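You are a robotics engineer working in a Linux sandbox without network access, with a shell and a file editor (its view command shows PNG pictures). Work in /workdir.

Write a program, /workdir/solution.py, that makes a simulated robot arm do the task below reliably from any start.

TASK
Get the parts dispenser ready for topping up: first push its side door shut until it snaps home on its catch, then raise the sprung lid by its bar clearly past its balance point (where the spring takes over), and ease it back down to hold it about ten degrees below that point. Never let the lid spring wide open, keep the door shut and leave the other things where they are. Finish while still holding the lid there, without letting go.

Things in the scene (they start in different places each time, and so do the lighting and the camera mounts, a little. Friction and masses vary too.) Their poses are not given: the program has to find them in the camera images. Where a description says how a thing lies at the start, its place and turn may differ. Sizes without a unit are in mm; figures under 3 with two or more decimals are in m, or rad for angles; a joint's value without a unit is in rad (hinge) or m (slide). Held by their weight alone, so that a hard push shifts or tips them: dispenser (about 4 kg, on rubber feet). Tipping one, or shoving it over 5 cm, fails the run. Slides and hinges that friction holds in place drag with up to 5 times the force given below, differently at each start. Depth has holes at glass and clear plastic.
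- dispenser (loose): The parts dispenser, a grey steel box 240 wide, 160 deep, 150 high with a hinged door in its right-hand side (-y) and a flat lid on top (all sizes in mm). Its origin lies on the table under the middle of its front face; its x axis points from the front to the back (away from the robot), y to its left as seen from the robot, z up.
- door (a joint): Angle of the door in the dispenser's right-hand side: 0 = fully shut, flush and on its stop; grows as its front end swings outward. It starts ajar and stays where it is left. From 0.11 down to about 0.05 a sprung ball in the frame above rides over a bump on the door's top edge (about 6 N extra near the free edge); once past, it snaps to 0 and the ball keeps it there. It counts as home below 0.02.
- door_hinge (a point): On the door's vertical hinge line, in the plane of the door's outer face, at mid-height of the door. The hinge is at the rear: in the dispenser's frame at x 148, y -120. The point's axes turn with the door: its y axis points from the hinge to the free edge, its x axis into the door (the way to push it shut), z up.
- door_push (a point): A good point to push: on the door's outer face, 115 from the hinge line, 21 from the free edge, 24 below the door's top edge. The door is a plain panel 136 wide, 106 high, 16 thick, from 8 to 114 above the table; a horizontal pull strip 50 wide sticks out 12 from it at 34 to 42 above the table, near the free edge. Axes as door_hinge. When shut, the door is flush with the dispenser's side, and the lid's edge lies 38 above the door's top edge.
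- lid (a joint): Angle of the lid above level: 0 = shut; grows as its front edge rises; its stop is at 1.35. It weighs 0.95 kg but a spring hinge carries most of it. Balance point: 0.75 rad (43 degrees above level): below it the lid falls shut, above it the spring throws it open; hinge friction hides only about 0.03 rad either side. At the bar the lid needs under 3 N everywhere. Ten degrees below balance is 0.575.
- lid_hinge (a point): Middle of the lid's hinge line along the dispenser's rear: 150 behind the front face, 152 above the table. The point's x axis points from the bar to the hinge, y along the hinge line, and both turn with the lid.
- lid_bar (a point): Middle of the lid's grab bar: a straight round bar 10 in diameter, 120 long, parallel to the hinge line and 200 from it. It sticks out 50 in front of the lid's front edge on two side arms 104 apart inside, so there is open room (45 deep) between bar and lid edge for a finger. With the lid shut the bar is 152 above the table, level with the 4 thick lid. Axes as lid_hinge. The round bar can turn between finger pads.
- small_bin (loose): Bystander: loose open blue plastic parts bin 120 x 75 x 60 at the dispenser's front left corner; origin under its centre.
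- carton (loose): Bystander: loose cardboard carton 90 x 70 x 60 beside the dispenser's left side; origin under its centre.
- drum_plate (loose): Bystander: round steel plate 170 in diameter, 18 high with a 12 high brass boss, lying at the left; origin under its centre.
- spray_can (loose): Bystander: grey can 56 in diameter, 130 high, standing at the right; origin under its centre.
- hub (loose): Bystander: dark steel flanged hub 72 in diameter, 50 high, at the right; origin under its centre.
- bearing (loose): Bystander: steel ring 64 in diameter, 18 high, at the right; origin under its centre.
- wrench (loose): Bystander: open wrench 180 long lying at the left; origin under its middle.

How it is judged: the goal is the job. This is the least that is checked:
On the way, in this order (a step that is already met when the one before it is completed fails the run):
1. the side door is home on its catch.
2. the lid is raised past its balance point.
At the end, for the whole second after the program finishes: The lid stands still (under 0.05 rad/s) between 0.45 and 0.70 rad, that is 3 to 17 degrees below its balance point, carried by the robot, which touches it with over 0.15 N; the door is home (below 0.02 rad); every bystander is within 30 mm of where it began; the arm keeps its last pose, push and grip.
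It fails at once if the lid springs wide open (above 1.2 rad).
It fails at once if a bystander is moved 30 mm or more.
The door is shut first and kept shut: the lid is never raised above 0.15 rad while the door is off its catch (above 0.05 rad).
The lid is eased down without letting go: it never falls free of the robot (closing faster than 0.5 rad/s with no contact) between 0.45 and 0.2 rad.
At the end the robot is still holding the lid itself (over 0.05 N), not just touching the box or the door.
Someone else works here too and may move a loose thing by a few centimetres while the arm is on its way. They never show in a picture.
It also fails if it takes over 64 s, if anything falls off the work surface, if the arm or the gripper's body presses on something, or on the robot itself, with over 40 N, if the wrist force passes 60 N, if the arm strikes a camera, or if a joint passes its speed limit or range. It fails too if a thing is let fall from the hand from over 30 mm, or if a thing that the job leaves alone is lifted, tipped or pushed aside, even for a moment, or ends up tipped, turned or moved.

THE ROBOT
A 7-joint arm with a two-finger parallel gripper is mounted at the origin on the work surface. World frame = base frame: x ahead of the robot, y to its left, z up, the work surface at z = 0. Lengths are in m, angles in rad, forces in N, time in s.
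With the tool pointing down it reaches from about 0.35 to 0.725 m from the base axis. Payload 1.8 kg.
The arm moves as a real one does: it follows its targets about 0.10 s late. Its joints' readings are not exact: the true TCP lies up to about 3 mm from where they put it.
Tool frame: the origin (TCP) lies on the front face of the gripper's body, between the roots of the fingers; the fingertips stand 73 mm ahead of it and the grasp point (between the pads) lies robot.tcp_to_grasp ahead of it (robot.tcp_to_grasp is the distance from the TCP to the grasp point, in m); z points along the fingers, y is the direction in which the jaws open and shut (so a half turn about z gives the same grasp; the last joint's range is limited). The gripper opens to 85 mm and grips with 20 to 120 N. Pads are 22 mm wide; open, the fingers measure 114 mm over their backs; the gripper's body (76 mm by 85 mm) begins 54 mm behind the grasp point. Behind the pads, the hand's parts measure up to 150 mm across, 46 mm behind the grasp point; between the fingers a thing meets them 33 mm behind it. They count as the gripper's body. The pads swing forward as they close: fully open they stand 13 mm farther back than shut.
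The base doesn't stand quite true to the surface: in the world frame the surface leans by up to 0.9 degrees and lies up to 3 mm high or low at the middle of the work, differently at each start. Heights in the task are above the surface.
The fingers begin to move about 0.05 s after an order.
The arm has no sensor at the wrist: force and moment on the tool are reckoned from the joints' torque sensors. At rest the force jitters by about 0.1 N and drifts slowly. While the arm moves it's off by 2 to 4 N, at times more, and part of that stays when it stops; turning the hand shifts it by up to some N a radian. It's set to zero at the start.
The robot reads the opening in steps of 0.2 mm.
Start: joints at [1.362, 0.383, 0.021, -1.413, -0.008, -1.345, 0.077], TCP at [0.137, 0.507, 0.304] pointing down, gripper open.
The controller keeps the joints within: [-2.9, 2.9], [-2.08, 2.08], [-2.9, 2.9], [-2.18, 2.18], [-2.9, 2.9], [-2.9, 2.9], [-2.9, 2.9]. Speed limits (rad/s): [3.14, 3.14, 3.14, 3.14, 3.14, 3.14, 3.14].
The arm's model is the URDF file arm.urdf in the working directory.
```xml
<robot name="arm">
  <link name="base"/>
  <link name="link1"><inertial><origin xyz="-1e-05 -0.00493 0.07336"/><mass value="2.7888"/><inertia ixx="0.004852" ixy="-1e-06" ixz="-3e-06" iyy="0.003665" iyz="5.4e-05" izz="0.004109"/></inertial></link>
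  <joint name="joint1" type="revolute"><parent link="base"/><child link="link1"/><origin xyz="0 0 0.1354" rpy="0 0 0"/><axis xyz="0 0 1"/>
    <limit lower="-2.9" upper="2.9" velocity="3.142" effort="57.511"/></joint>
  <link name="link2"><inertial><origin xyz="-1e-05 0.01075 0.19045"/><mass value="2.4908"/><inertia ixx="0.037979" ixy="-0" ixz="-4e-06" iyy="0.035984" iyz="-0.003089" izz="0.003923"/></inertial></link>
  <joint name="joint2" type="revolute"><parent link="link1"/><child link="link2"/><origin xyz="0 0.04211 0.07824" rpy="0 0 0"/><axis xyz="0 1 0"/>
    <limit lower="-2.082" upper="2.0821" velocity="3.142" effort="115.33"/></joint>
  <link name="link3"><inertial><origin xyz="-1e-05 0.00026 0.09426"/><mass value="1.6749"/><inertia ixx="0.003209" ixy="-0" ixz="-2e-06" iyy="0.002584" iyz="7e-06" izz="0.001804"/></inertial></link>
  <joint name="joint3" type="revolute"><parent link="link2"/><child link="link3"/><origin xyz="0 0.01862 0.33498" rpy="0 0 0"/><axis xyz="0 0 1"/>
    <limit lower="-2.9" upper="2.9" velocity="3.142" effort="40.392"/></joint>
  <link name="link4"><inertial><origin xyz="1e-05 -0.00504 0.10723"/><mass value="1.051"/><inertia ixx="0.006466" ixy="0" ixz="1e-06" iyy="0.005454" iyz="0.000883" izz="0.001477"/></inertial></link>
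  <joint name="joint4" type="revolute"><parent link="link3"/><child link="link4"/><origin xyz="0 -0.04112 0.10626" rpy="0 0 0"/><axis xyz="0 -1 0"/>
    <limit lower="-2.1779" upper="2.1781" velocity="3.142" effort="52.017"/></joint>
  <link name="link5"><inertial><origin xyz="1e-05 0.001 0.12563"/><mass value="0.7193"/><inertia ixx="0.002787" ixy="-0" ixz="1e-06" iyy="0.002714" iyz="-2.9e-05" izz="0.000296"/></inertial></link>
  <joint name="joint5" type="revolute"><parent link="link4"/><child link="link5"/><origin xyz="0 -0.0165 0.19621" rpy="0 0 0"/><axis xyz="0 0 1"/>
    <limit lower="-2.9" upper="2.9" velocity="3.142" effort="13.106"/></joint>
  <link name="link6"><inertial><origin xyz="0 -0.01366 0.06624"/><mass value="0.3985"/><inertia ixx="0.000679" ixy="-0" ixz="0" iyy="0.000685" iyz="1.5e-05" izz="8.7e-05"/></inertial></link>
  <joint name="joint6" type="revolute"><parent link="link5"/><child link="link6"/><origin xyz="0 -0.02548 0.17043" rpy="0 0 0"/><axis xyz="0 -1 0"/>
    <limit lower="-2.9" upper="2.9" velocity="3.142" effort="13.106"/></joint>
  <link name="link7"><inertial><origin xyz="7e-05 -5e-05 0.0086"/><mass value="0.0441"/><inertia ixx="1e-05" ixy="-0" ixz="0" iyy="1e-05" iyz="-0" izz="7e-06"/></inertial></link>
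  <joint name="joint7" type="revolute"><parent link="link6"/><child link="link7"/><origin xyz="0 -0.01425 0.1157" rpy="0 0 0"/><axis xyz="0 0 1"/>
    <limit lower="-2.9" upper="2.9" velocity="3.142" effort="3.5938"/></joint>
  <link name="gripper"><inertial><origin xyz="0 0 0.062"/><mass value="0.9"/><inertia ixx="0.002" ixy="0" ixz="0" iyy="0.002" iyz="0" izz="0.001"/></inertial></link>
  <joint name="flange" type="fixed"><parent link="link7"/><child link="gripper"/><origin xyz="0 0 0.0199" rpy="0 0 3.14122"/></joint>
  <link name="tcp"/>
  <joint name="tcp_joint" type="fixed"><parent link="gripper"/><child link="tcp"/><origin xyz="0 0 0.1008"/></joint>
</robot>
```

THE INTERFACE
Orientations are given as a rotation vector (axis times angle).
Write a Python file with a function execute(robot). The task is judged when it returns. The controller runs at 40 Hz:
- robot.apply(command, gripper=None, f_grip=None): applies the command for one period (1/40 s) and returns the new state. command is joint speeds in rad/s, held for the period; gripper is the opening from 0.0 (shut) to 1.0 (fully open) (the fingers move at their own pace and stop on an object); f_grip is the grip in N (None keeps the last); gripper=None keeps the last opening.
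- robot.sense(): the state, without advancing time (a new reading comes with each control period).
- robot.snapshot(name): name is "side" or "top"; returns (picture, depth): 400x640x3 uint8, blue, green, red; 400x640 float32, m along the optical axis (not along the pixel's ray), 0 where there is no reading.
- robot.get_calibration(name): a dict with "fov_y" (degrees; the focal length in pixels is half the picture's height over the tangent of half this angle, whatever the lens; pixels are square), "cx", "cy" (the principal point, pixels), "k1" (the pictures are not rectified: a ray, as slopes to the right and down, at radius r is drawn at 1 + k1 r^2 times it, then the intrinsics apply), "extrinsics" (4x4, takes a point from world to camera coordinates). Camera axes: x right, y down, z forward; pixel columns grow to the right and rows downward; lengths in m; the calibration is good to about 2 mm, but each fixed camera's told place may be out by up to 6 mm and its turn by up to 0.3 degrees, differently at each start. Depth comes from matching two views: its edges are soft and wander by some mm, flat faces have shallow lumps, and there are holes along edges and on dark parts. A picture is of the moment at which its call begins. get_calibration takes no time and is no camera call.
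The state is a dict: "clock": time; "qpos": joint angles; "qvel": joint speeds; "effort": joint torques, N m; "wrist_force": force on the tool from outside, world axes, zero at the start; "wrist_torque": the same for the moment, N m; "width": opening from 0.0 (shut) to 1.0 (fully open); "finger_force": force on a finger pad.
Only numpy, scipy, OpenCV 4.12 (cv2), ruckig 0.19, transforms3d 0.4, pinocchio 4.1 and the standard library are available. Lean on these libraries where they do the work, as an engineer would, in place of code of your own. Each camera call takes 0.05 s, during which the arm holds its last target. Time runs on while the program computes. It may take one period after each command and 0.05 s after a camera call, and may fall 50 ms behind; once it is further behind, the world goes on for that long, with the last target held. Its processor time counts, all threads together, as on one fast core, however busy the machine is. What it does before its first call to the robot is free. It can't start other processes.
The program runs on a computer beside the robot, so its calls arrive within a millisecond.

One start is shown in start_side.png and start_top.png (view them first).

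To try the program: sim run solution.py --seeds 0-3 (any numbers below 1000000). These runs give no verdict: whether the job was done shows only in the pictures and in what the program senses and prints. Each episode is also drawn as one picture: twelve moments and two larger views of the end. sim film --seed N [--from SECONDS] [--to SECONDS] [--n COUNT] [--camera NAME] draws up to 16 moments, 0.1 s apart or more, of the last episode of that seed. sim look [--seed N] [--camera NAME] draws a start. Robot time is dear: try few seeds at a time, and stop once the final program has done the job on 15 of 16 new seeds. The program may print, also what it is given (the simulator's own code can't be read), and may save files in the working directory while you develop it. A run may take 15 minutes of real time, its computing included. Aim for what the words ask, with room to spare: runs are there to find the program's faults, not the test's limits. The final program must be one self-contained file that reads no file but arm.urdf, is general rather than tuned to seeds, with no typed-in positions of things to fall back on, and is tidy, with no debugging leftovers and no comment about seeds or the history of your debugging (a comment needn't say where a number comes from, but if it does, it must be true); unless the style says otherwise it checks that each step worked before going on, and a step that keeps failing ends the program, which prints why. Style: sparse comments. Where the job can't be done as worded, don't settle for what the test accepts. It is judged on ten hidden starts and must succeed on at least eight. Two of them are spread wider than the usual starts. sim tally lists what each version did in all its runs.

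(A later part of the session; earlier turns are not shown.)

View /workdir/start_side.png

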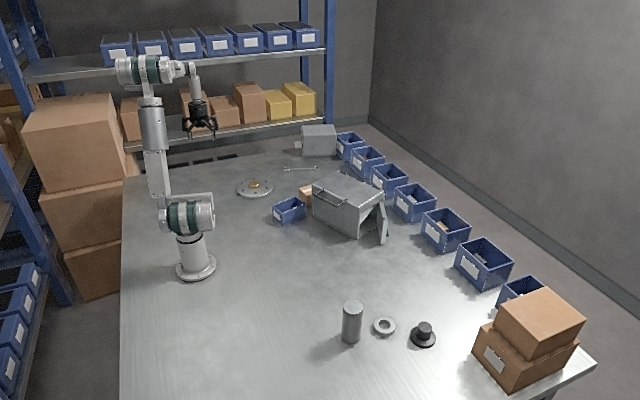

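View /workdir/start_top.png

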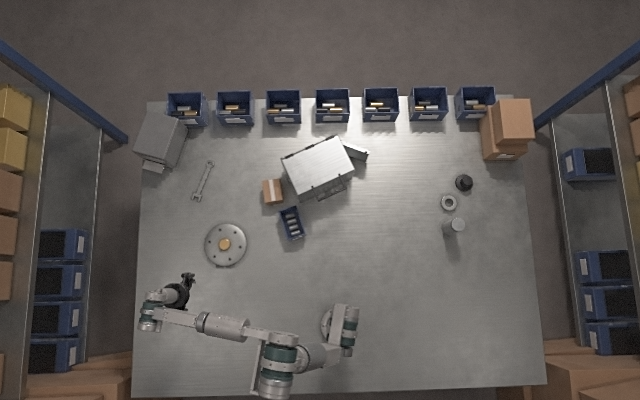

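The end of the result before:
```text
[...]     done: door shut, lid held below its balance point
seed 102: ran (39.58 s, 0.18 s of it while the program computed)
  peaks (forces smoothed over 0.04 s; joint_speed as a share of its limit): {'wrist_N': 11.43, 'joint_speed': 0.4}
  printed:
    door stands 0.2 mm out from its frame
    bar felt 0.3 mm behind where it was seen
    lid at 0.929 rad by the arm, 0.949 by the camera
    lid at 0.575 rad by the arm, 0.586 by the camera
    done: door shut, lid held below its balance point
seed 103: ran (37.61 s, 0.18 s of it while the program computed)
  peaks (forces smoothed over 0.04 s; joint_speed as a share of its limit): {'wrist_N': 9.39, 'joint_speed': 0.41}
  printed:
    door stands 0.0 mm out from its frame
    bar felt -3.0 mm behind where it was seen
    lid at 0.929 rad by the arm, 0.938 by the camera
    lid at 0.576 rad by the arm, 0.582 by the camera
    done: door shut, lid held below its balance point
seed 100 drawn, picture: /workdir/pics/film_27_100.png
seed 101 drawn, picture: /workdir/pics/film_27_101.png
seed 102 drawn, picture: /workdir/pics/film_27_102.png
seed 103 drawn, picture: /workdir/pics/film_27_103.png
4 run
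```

```bash
cd /workdir; for r in 104-107 108-111 112-115; do sim run solution.py --seeds $r | grep -vE "printed|drawn" | sed 's/(forces smoothed.*limit)//'; done; ls pics | grep -E "_1[01][0-9]"
```

```text
seed 104: ran (40.49 s, 0.17 s of it while the program computed)
  peaks : {'wrist_N': 10.81, 'joint_speed': 0.4}
    door stands -0.2 mm out from its frame
    bar felt 10.6 mm behind where it was seen
    lid at 0.930 rad by the arm, 0.937 by the camera
    lid at 0.575 rad by the arm, 0.579 by the camera
    done: door shut, lid held below its balance point
seed 105: ran (38.2 s, 0.15 s of it while the program computed)
  peaks : {'wrist_N': 12.89, 'joint_speed': 0.39}
    door stands 0.2 mm out from its frame
    bar felt -6.6 mm behind where it was seen
    lid at 0.929 rad by the arm, 0.931 by the camera
    lid at 0.575 rad by the arm, 0.583 by the camera
    done: door shut, lid held below its balance point
seed 106: ran (41.01 s, 0.08 s of it while the program computed)
  peaks : {'wrist_N': 11.9, 'joint_speed': 0.4}
    door stands -0.1 mm out from its frame
    bar felt 3.7 mm behind where it was seen
    lid at 0.929 rad by the arm, 0.933 by the camera
    lid at 0.575 rad by the arm, 0.573 by the camera
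    done: door shut, lid held below its balance point
seed 107: ran (40.23 s, 0.15 s of it while the program computed)
  peaks : {'wrist_N': 11.88, 'joint_speed': 0.4}
    door stands -0.3 mm out from its frame
    bar felt 2.3 mm behind where it was seen
    lid at 0.929 rad by the arm, 0.961 by the camera
    lid at 0.575 rad by the arm, 0.590 by the camera
    done: door shut, lid held below its balance point
4 run
seed 108: ran (40.03 s, 0.07 s of it while the program computed)
  peaks : {'wrist_N': 12.55, 'joint_speed': 0.39}
    door stands -0.1 mm out from its frame
    bar felt 2.8 mm behind where it was seen
    lid at 0.926 rad by the arm, 0.949 by the camera
    lid at 0.577 rad by the arm, 0.581 by the camera
    done: door shut, lid held below its balance point
seed 109: ran (40.87 s, 0.14 s of it while the program computed)
  peaks : {'wrist_N': 11.55, 'joint_speed': 0.39}
    door stands -0.3 mm out from its frame
    bar felt 6.0 mm behind where it was seen
    lid at 0.930 rad by the arm, 0.956 by the camera
    lid at 0.575 rad by the arm, 0.598 by the camera
    done: door shut, lid held below its balance point
seed 110: ran (40.41 s, 0.08 s of it while the program computed)
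  peaks : {'wrist_N': 8.41, 'joint_speed': 0.39}
    door stands -0.1 mm out from its frame
    bar felt 16.4 mm behind where it was seen
    lid at 0.930 rad by the arm, 0.938 by the camera
    lid at 0.575 rad by the arm, 0.594 by the camera
    done: door shut, lid held below its balance point
seed 111: ran (39.88 s, 0.11 s of it while the program computed)
  peaks : {'wrist_N': 8.58, 'joint_speed': 0.39}
    door stands -0.3 mm out from its frame
    bar felt 4.0 mm behind where it was seen
    lid at 0.930 rad by the arm, 0.945 by the camera
    lid at 0.575 rad by the arm, 0.602 by the camera
    done: door shut, lid held below its balance point
4 run
seed 112: ran (38.99 s, 0.09 s of it while the program computed)
  peaks : {'wrist_N': 10.35, 'joint_speed': 0.4}
    door stands -0.0 mm out from its frame
    bar felt 3.2 mm behind where it was seen
    lid at 0.931 rad by the arm, 0.935 by the camera
    lid at 0.574 rad by the arm, 0.553 by the camera
    done: door shut, lid held below its balance point
seed 113: ran (37.98 s, 0.11 s of it while the program computed)
  peaks : {'wrist_N': 9.61, 'joint_speed': 0.39}
    door stands -0.0 mm out from its frame
    bar felt -5.5 mm behind where it was seen
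    lid at 0.929 rad by the arm, 0.929 by the camera
    lid at 0.575 rad by the arm, 0.594 by the camera
    done: door shut, lid held below its balance point
seed 114: ran (40.8 s, 0.1 s of it while the program computed)
  peaks : {'wrist_N': 10.77, 'joint_speed': 0.39}
    door stands -0.3 mm out from its frame
    bar felt 6.0 mm behind where it was seen
    lid at 0.930 rad by the arm, 0.923 by the camera
    lid at 0.576 rad by the arm, 0.562 by the camera
    done: door shut, lid held below its balance point
seed 115: ran (39.33 s, 0.11 s of it while the program computed)
  peaks : {'wrist_N': 11.4, 'joint_speed': 0.39}
    door stands -0.1 mm out from its frame
    bar felt 2.4 mm behind where it was seen
    lid at 0.932 rad by the arm, 0.936 by the camera
    lid at 0.575 rad by the arm, 0.548 by the camera
    done: door shut, lid held below its balance point
4 run
film_27_100.png
film_27_101.png
film_27_102.png
film_27_103.png
film_31_104.png
film_31_105.png
film_31_106.png
film_31_107.png
film_35_108.png
film_35_109.png
film_35_110.png
film_35_111.png
film_39_112.png
film_39_113.png
film_39_114.png
film_39_115.png
```

```bash
cd /workdir; python3 - <<'E'
import cv2, glob, numpy as np
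fs=sorted(glob.glob("pics/film_*_1[01][0-9].png"),key=lambda f:f[-7:])
L=[];D=[]
for f in fs:
    im=cv2.imread(f); e=im[675:,600:][110:370,200:520]
    e=cv2.resize(e,None,fx=1.45,fy=1.45,interpolation=cv2.INTER_CUBIC); cv2.putText(e,f[-7:-4],(5,20),0,.7,(0,255,255),2); L.append(e)
    a=im[0:225,0:300];b=im[450:675,900:1200]
    g=lambda x:cv2.cvtColor(cv2.resize(x[55:185,100:260],None,fx=2.9,fy=2.9,interpolation=cv2.INTER_CUBIC),cv2.COLOR_BGR2GRAY)
    d=np.dstack([g(a),g(a),g(b)]); cv2.putText(d,f[-7:-4],(5,20),0,.7,(0,255,255),2); D.append(d)
for n,X in (("ends",L),("diff",D)): cv2.imwrite(f"pics/{n}.png",np.vstack([np.hstack(X[i:i+4]) for i in range(0,16,4)]))
E
sim tally
```

View /workdir/pics/ends.png

View /workdir/pics/diff.png

```text
version 1, dev/grab.py: 12 runs, on seeds 0-11; peak wrist force 1 N, highest fall 0 mm, largest shift of a thing to be left alone 0 mm
version 2, dev/logrun.py: 2 runs, on seeds 0-1; peak wrist force 22 N, highest fall 0 mm, largest shift of a thing to be left alone 0 mm
version 3, dev/logrun.py: 7 runs, on seeds 2-8; peak wrist force 23 N, highest fall 0 mm, largest shift of a thing to be left alone 0 mm
version 4, dev/faults.py: 1 runs, on seeds 9; peak wrist force 18 N, highest fall 0 mm, largest shift of a thing to be left alone 14 mm
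version 5, dev/faults.py: 1 runs, on seeds 9; peak wrist force 10 N, highest fall 0 mm, largest shift of a thing to be left alone 0 mm
version 6, solution.py as it stands: 16 runs, on seeds 100-115; peak wrist force 13 N, highest fall 0 mm, largest shift of a thing to be left alone 0 mm
```

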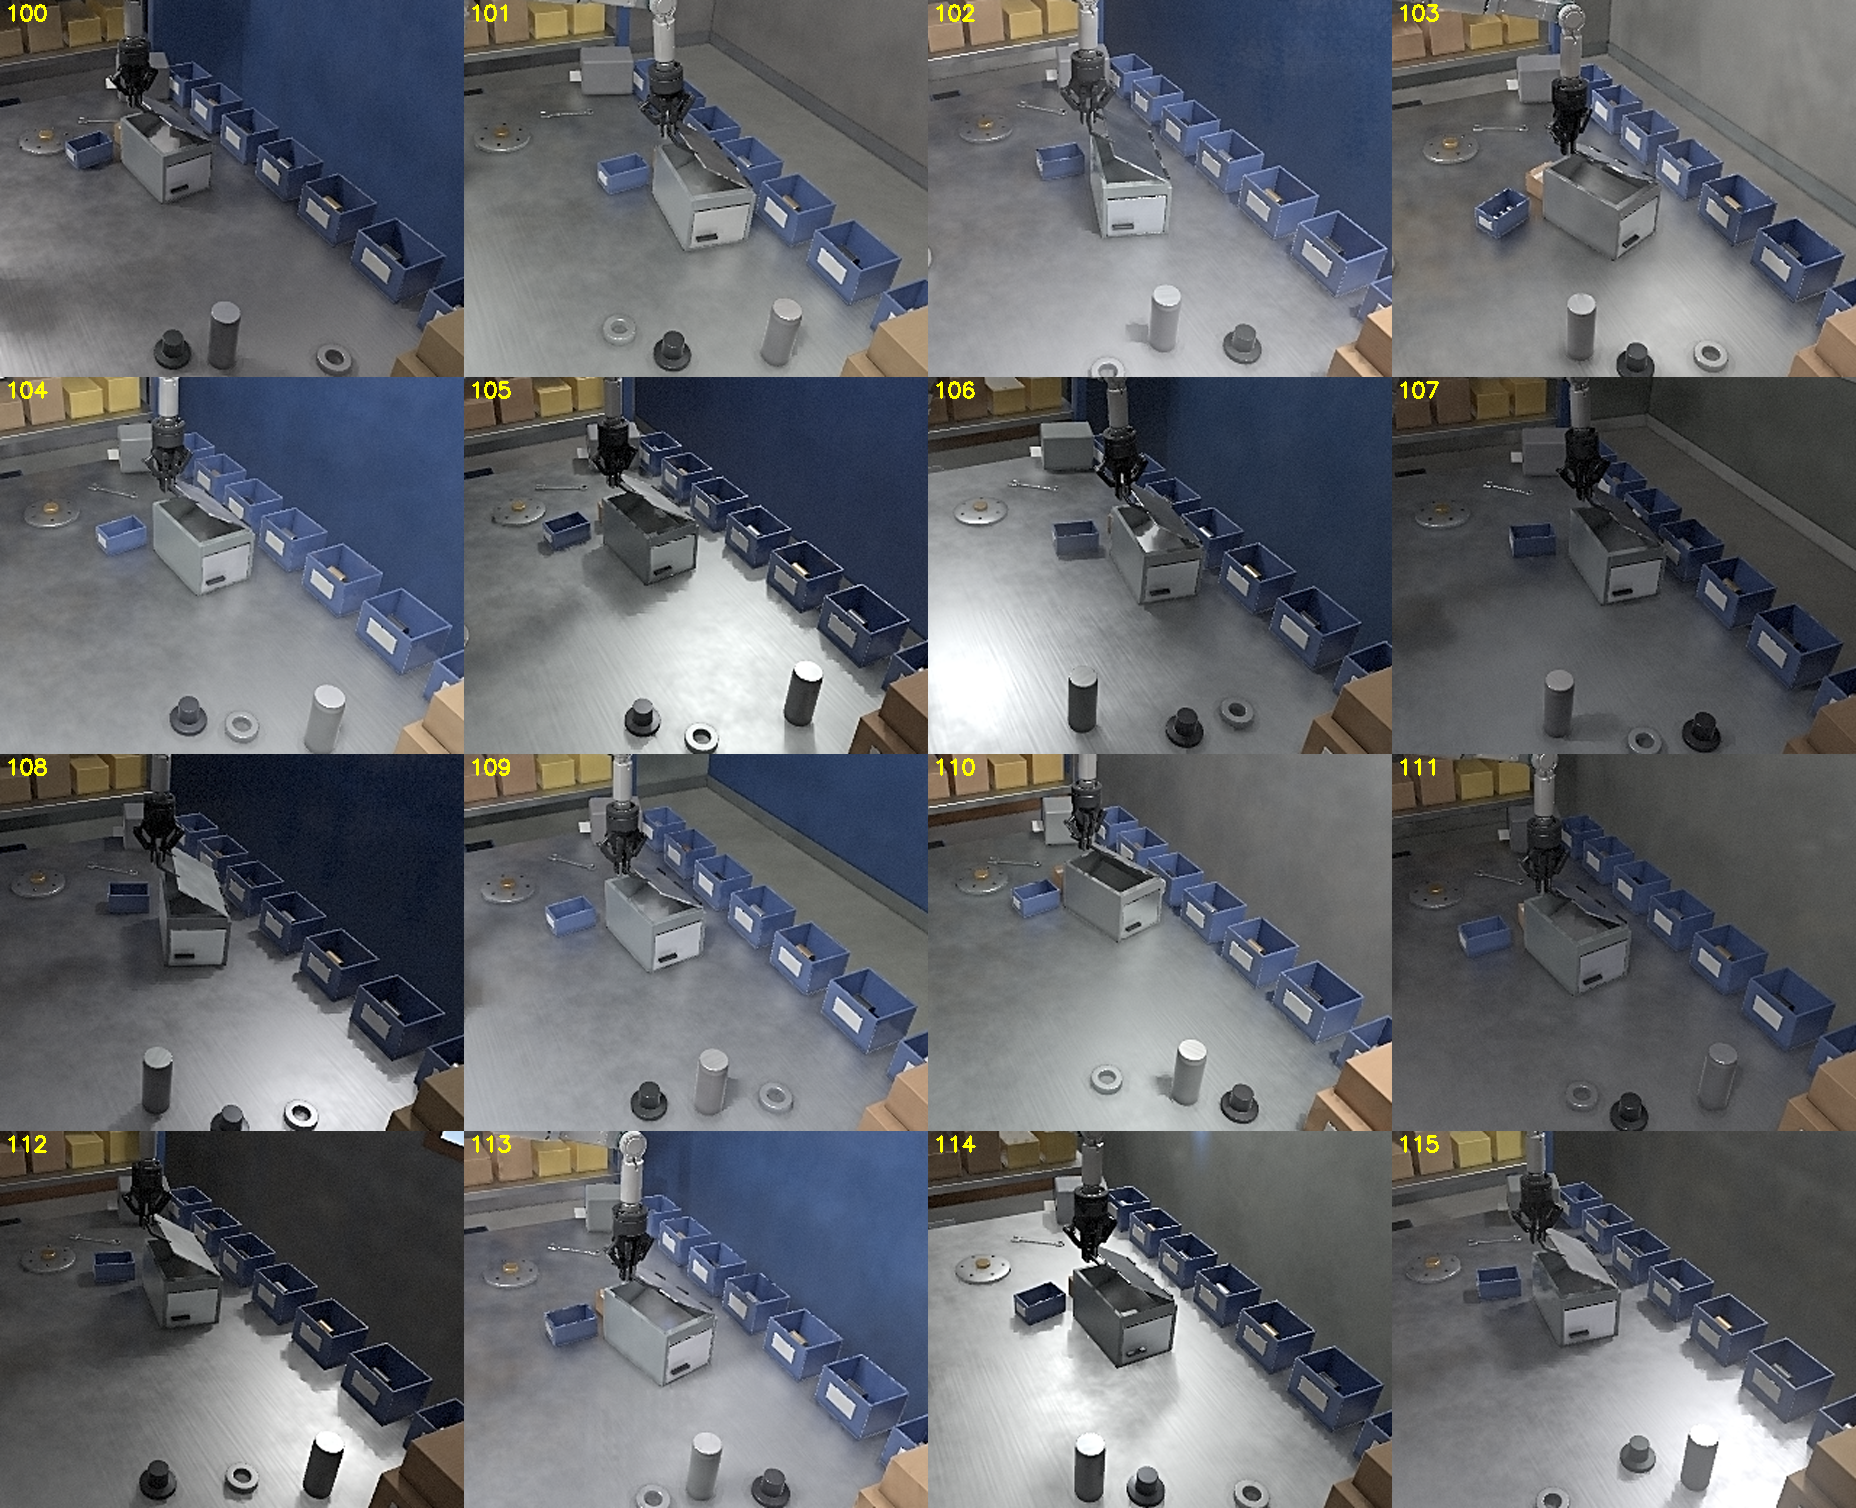

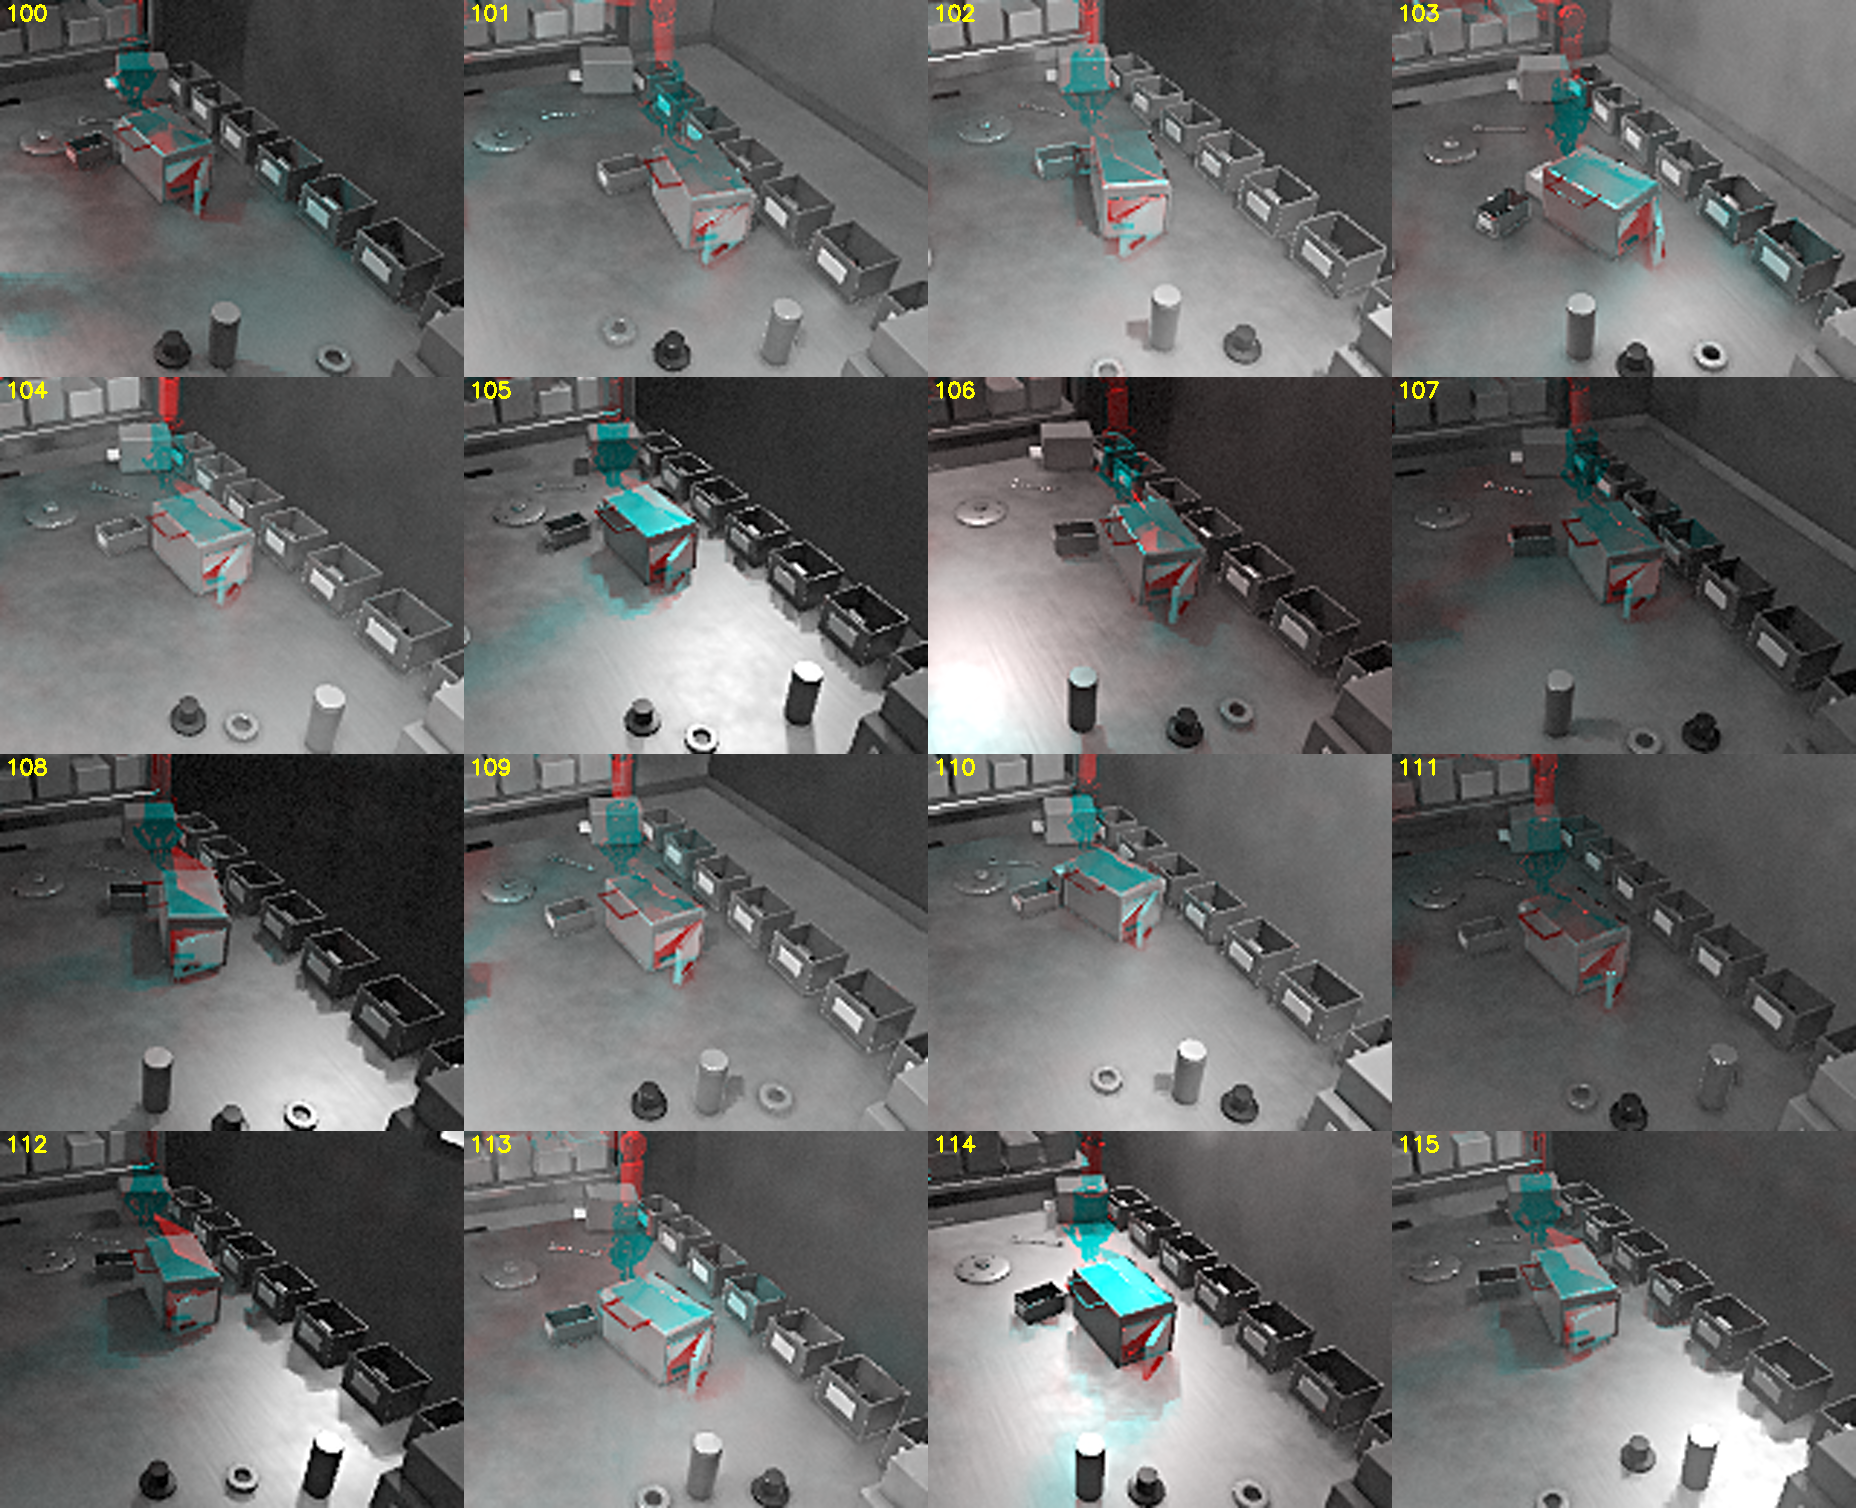

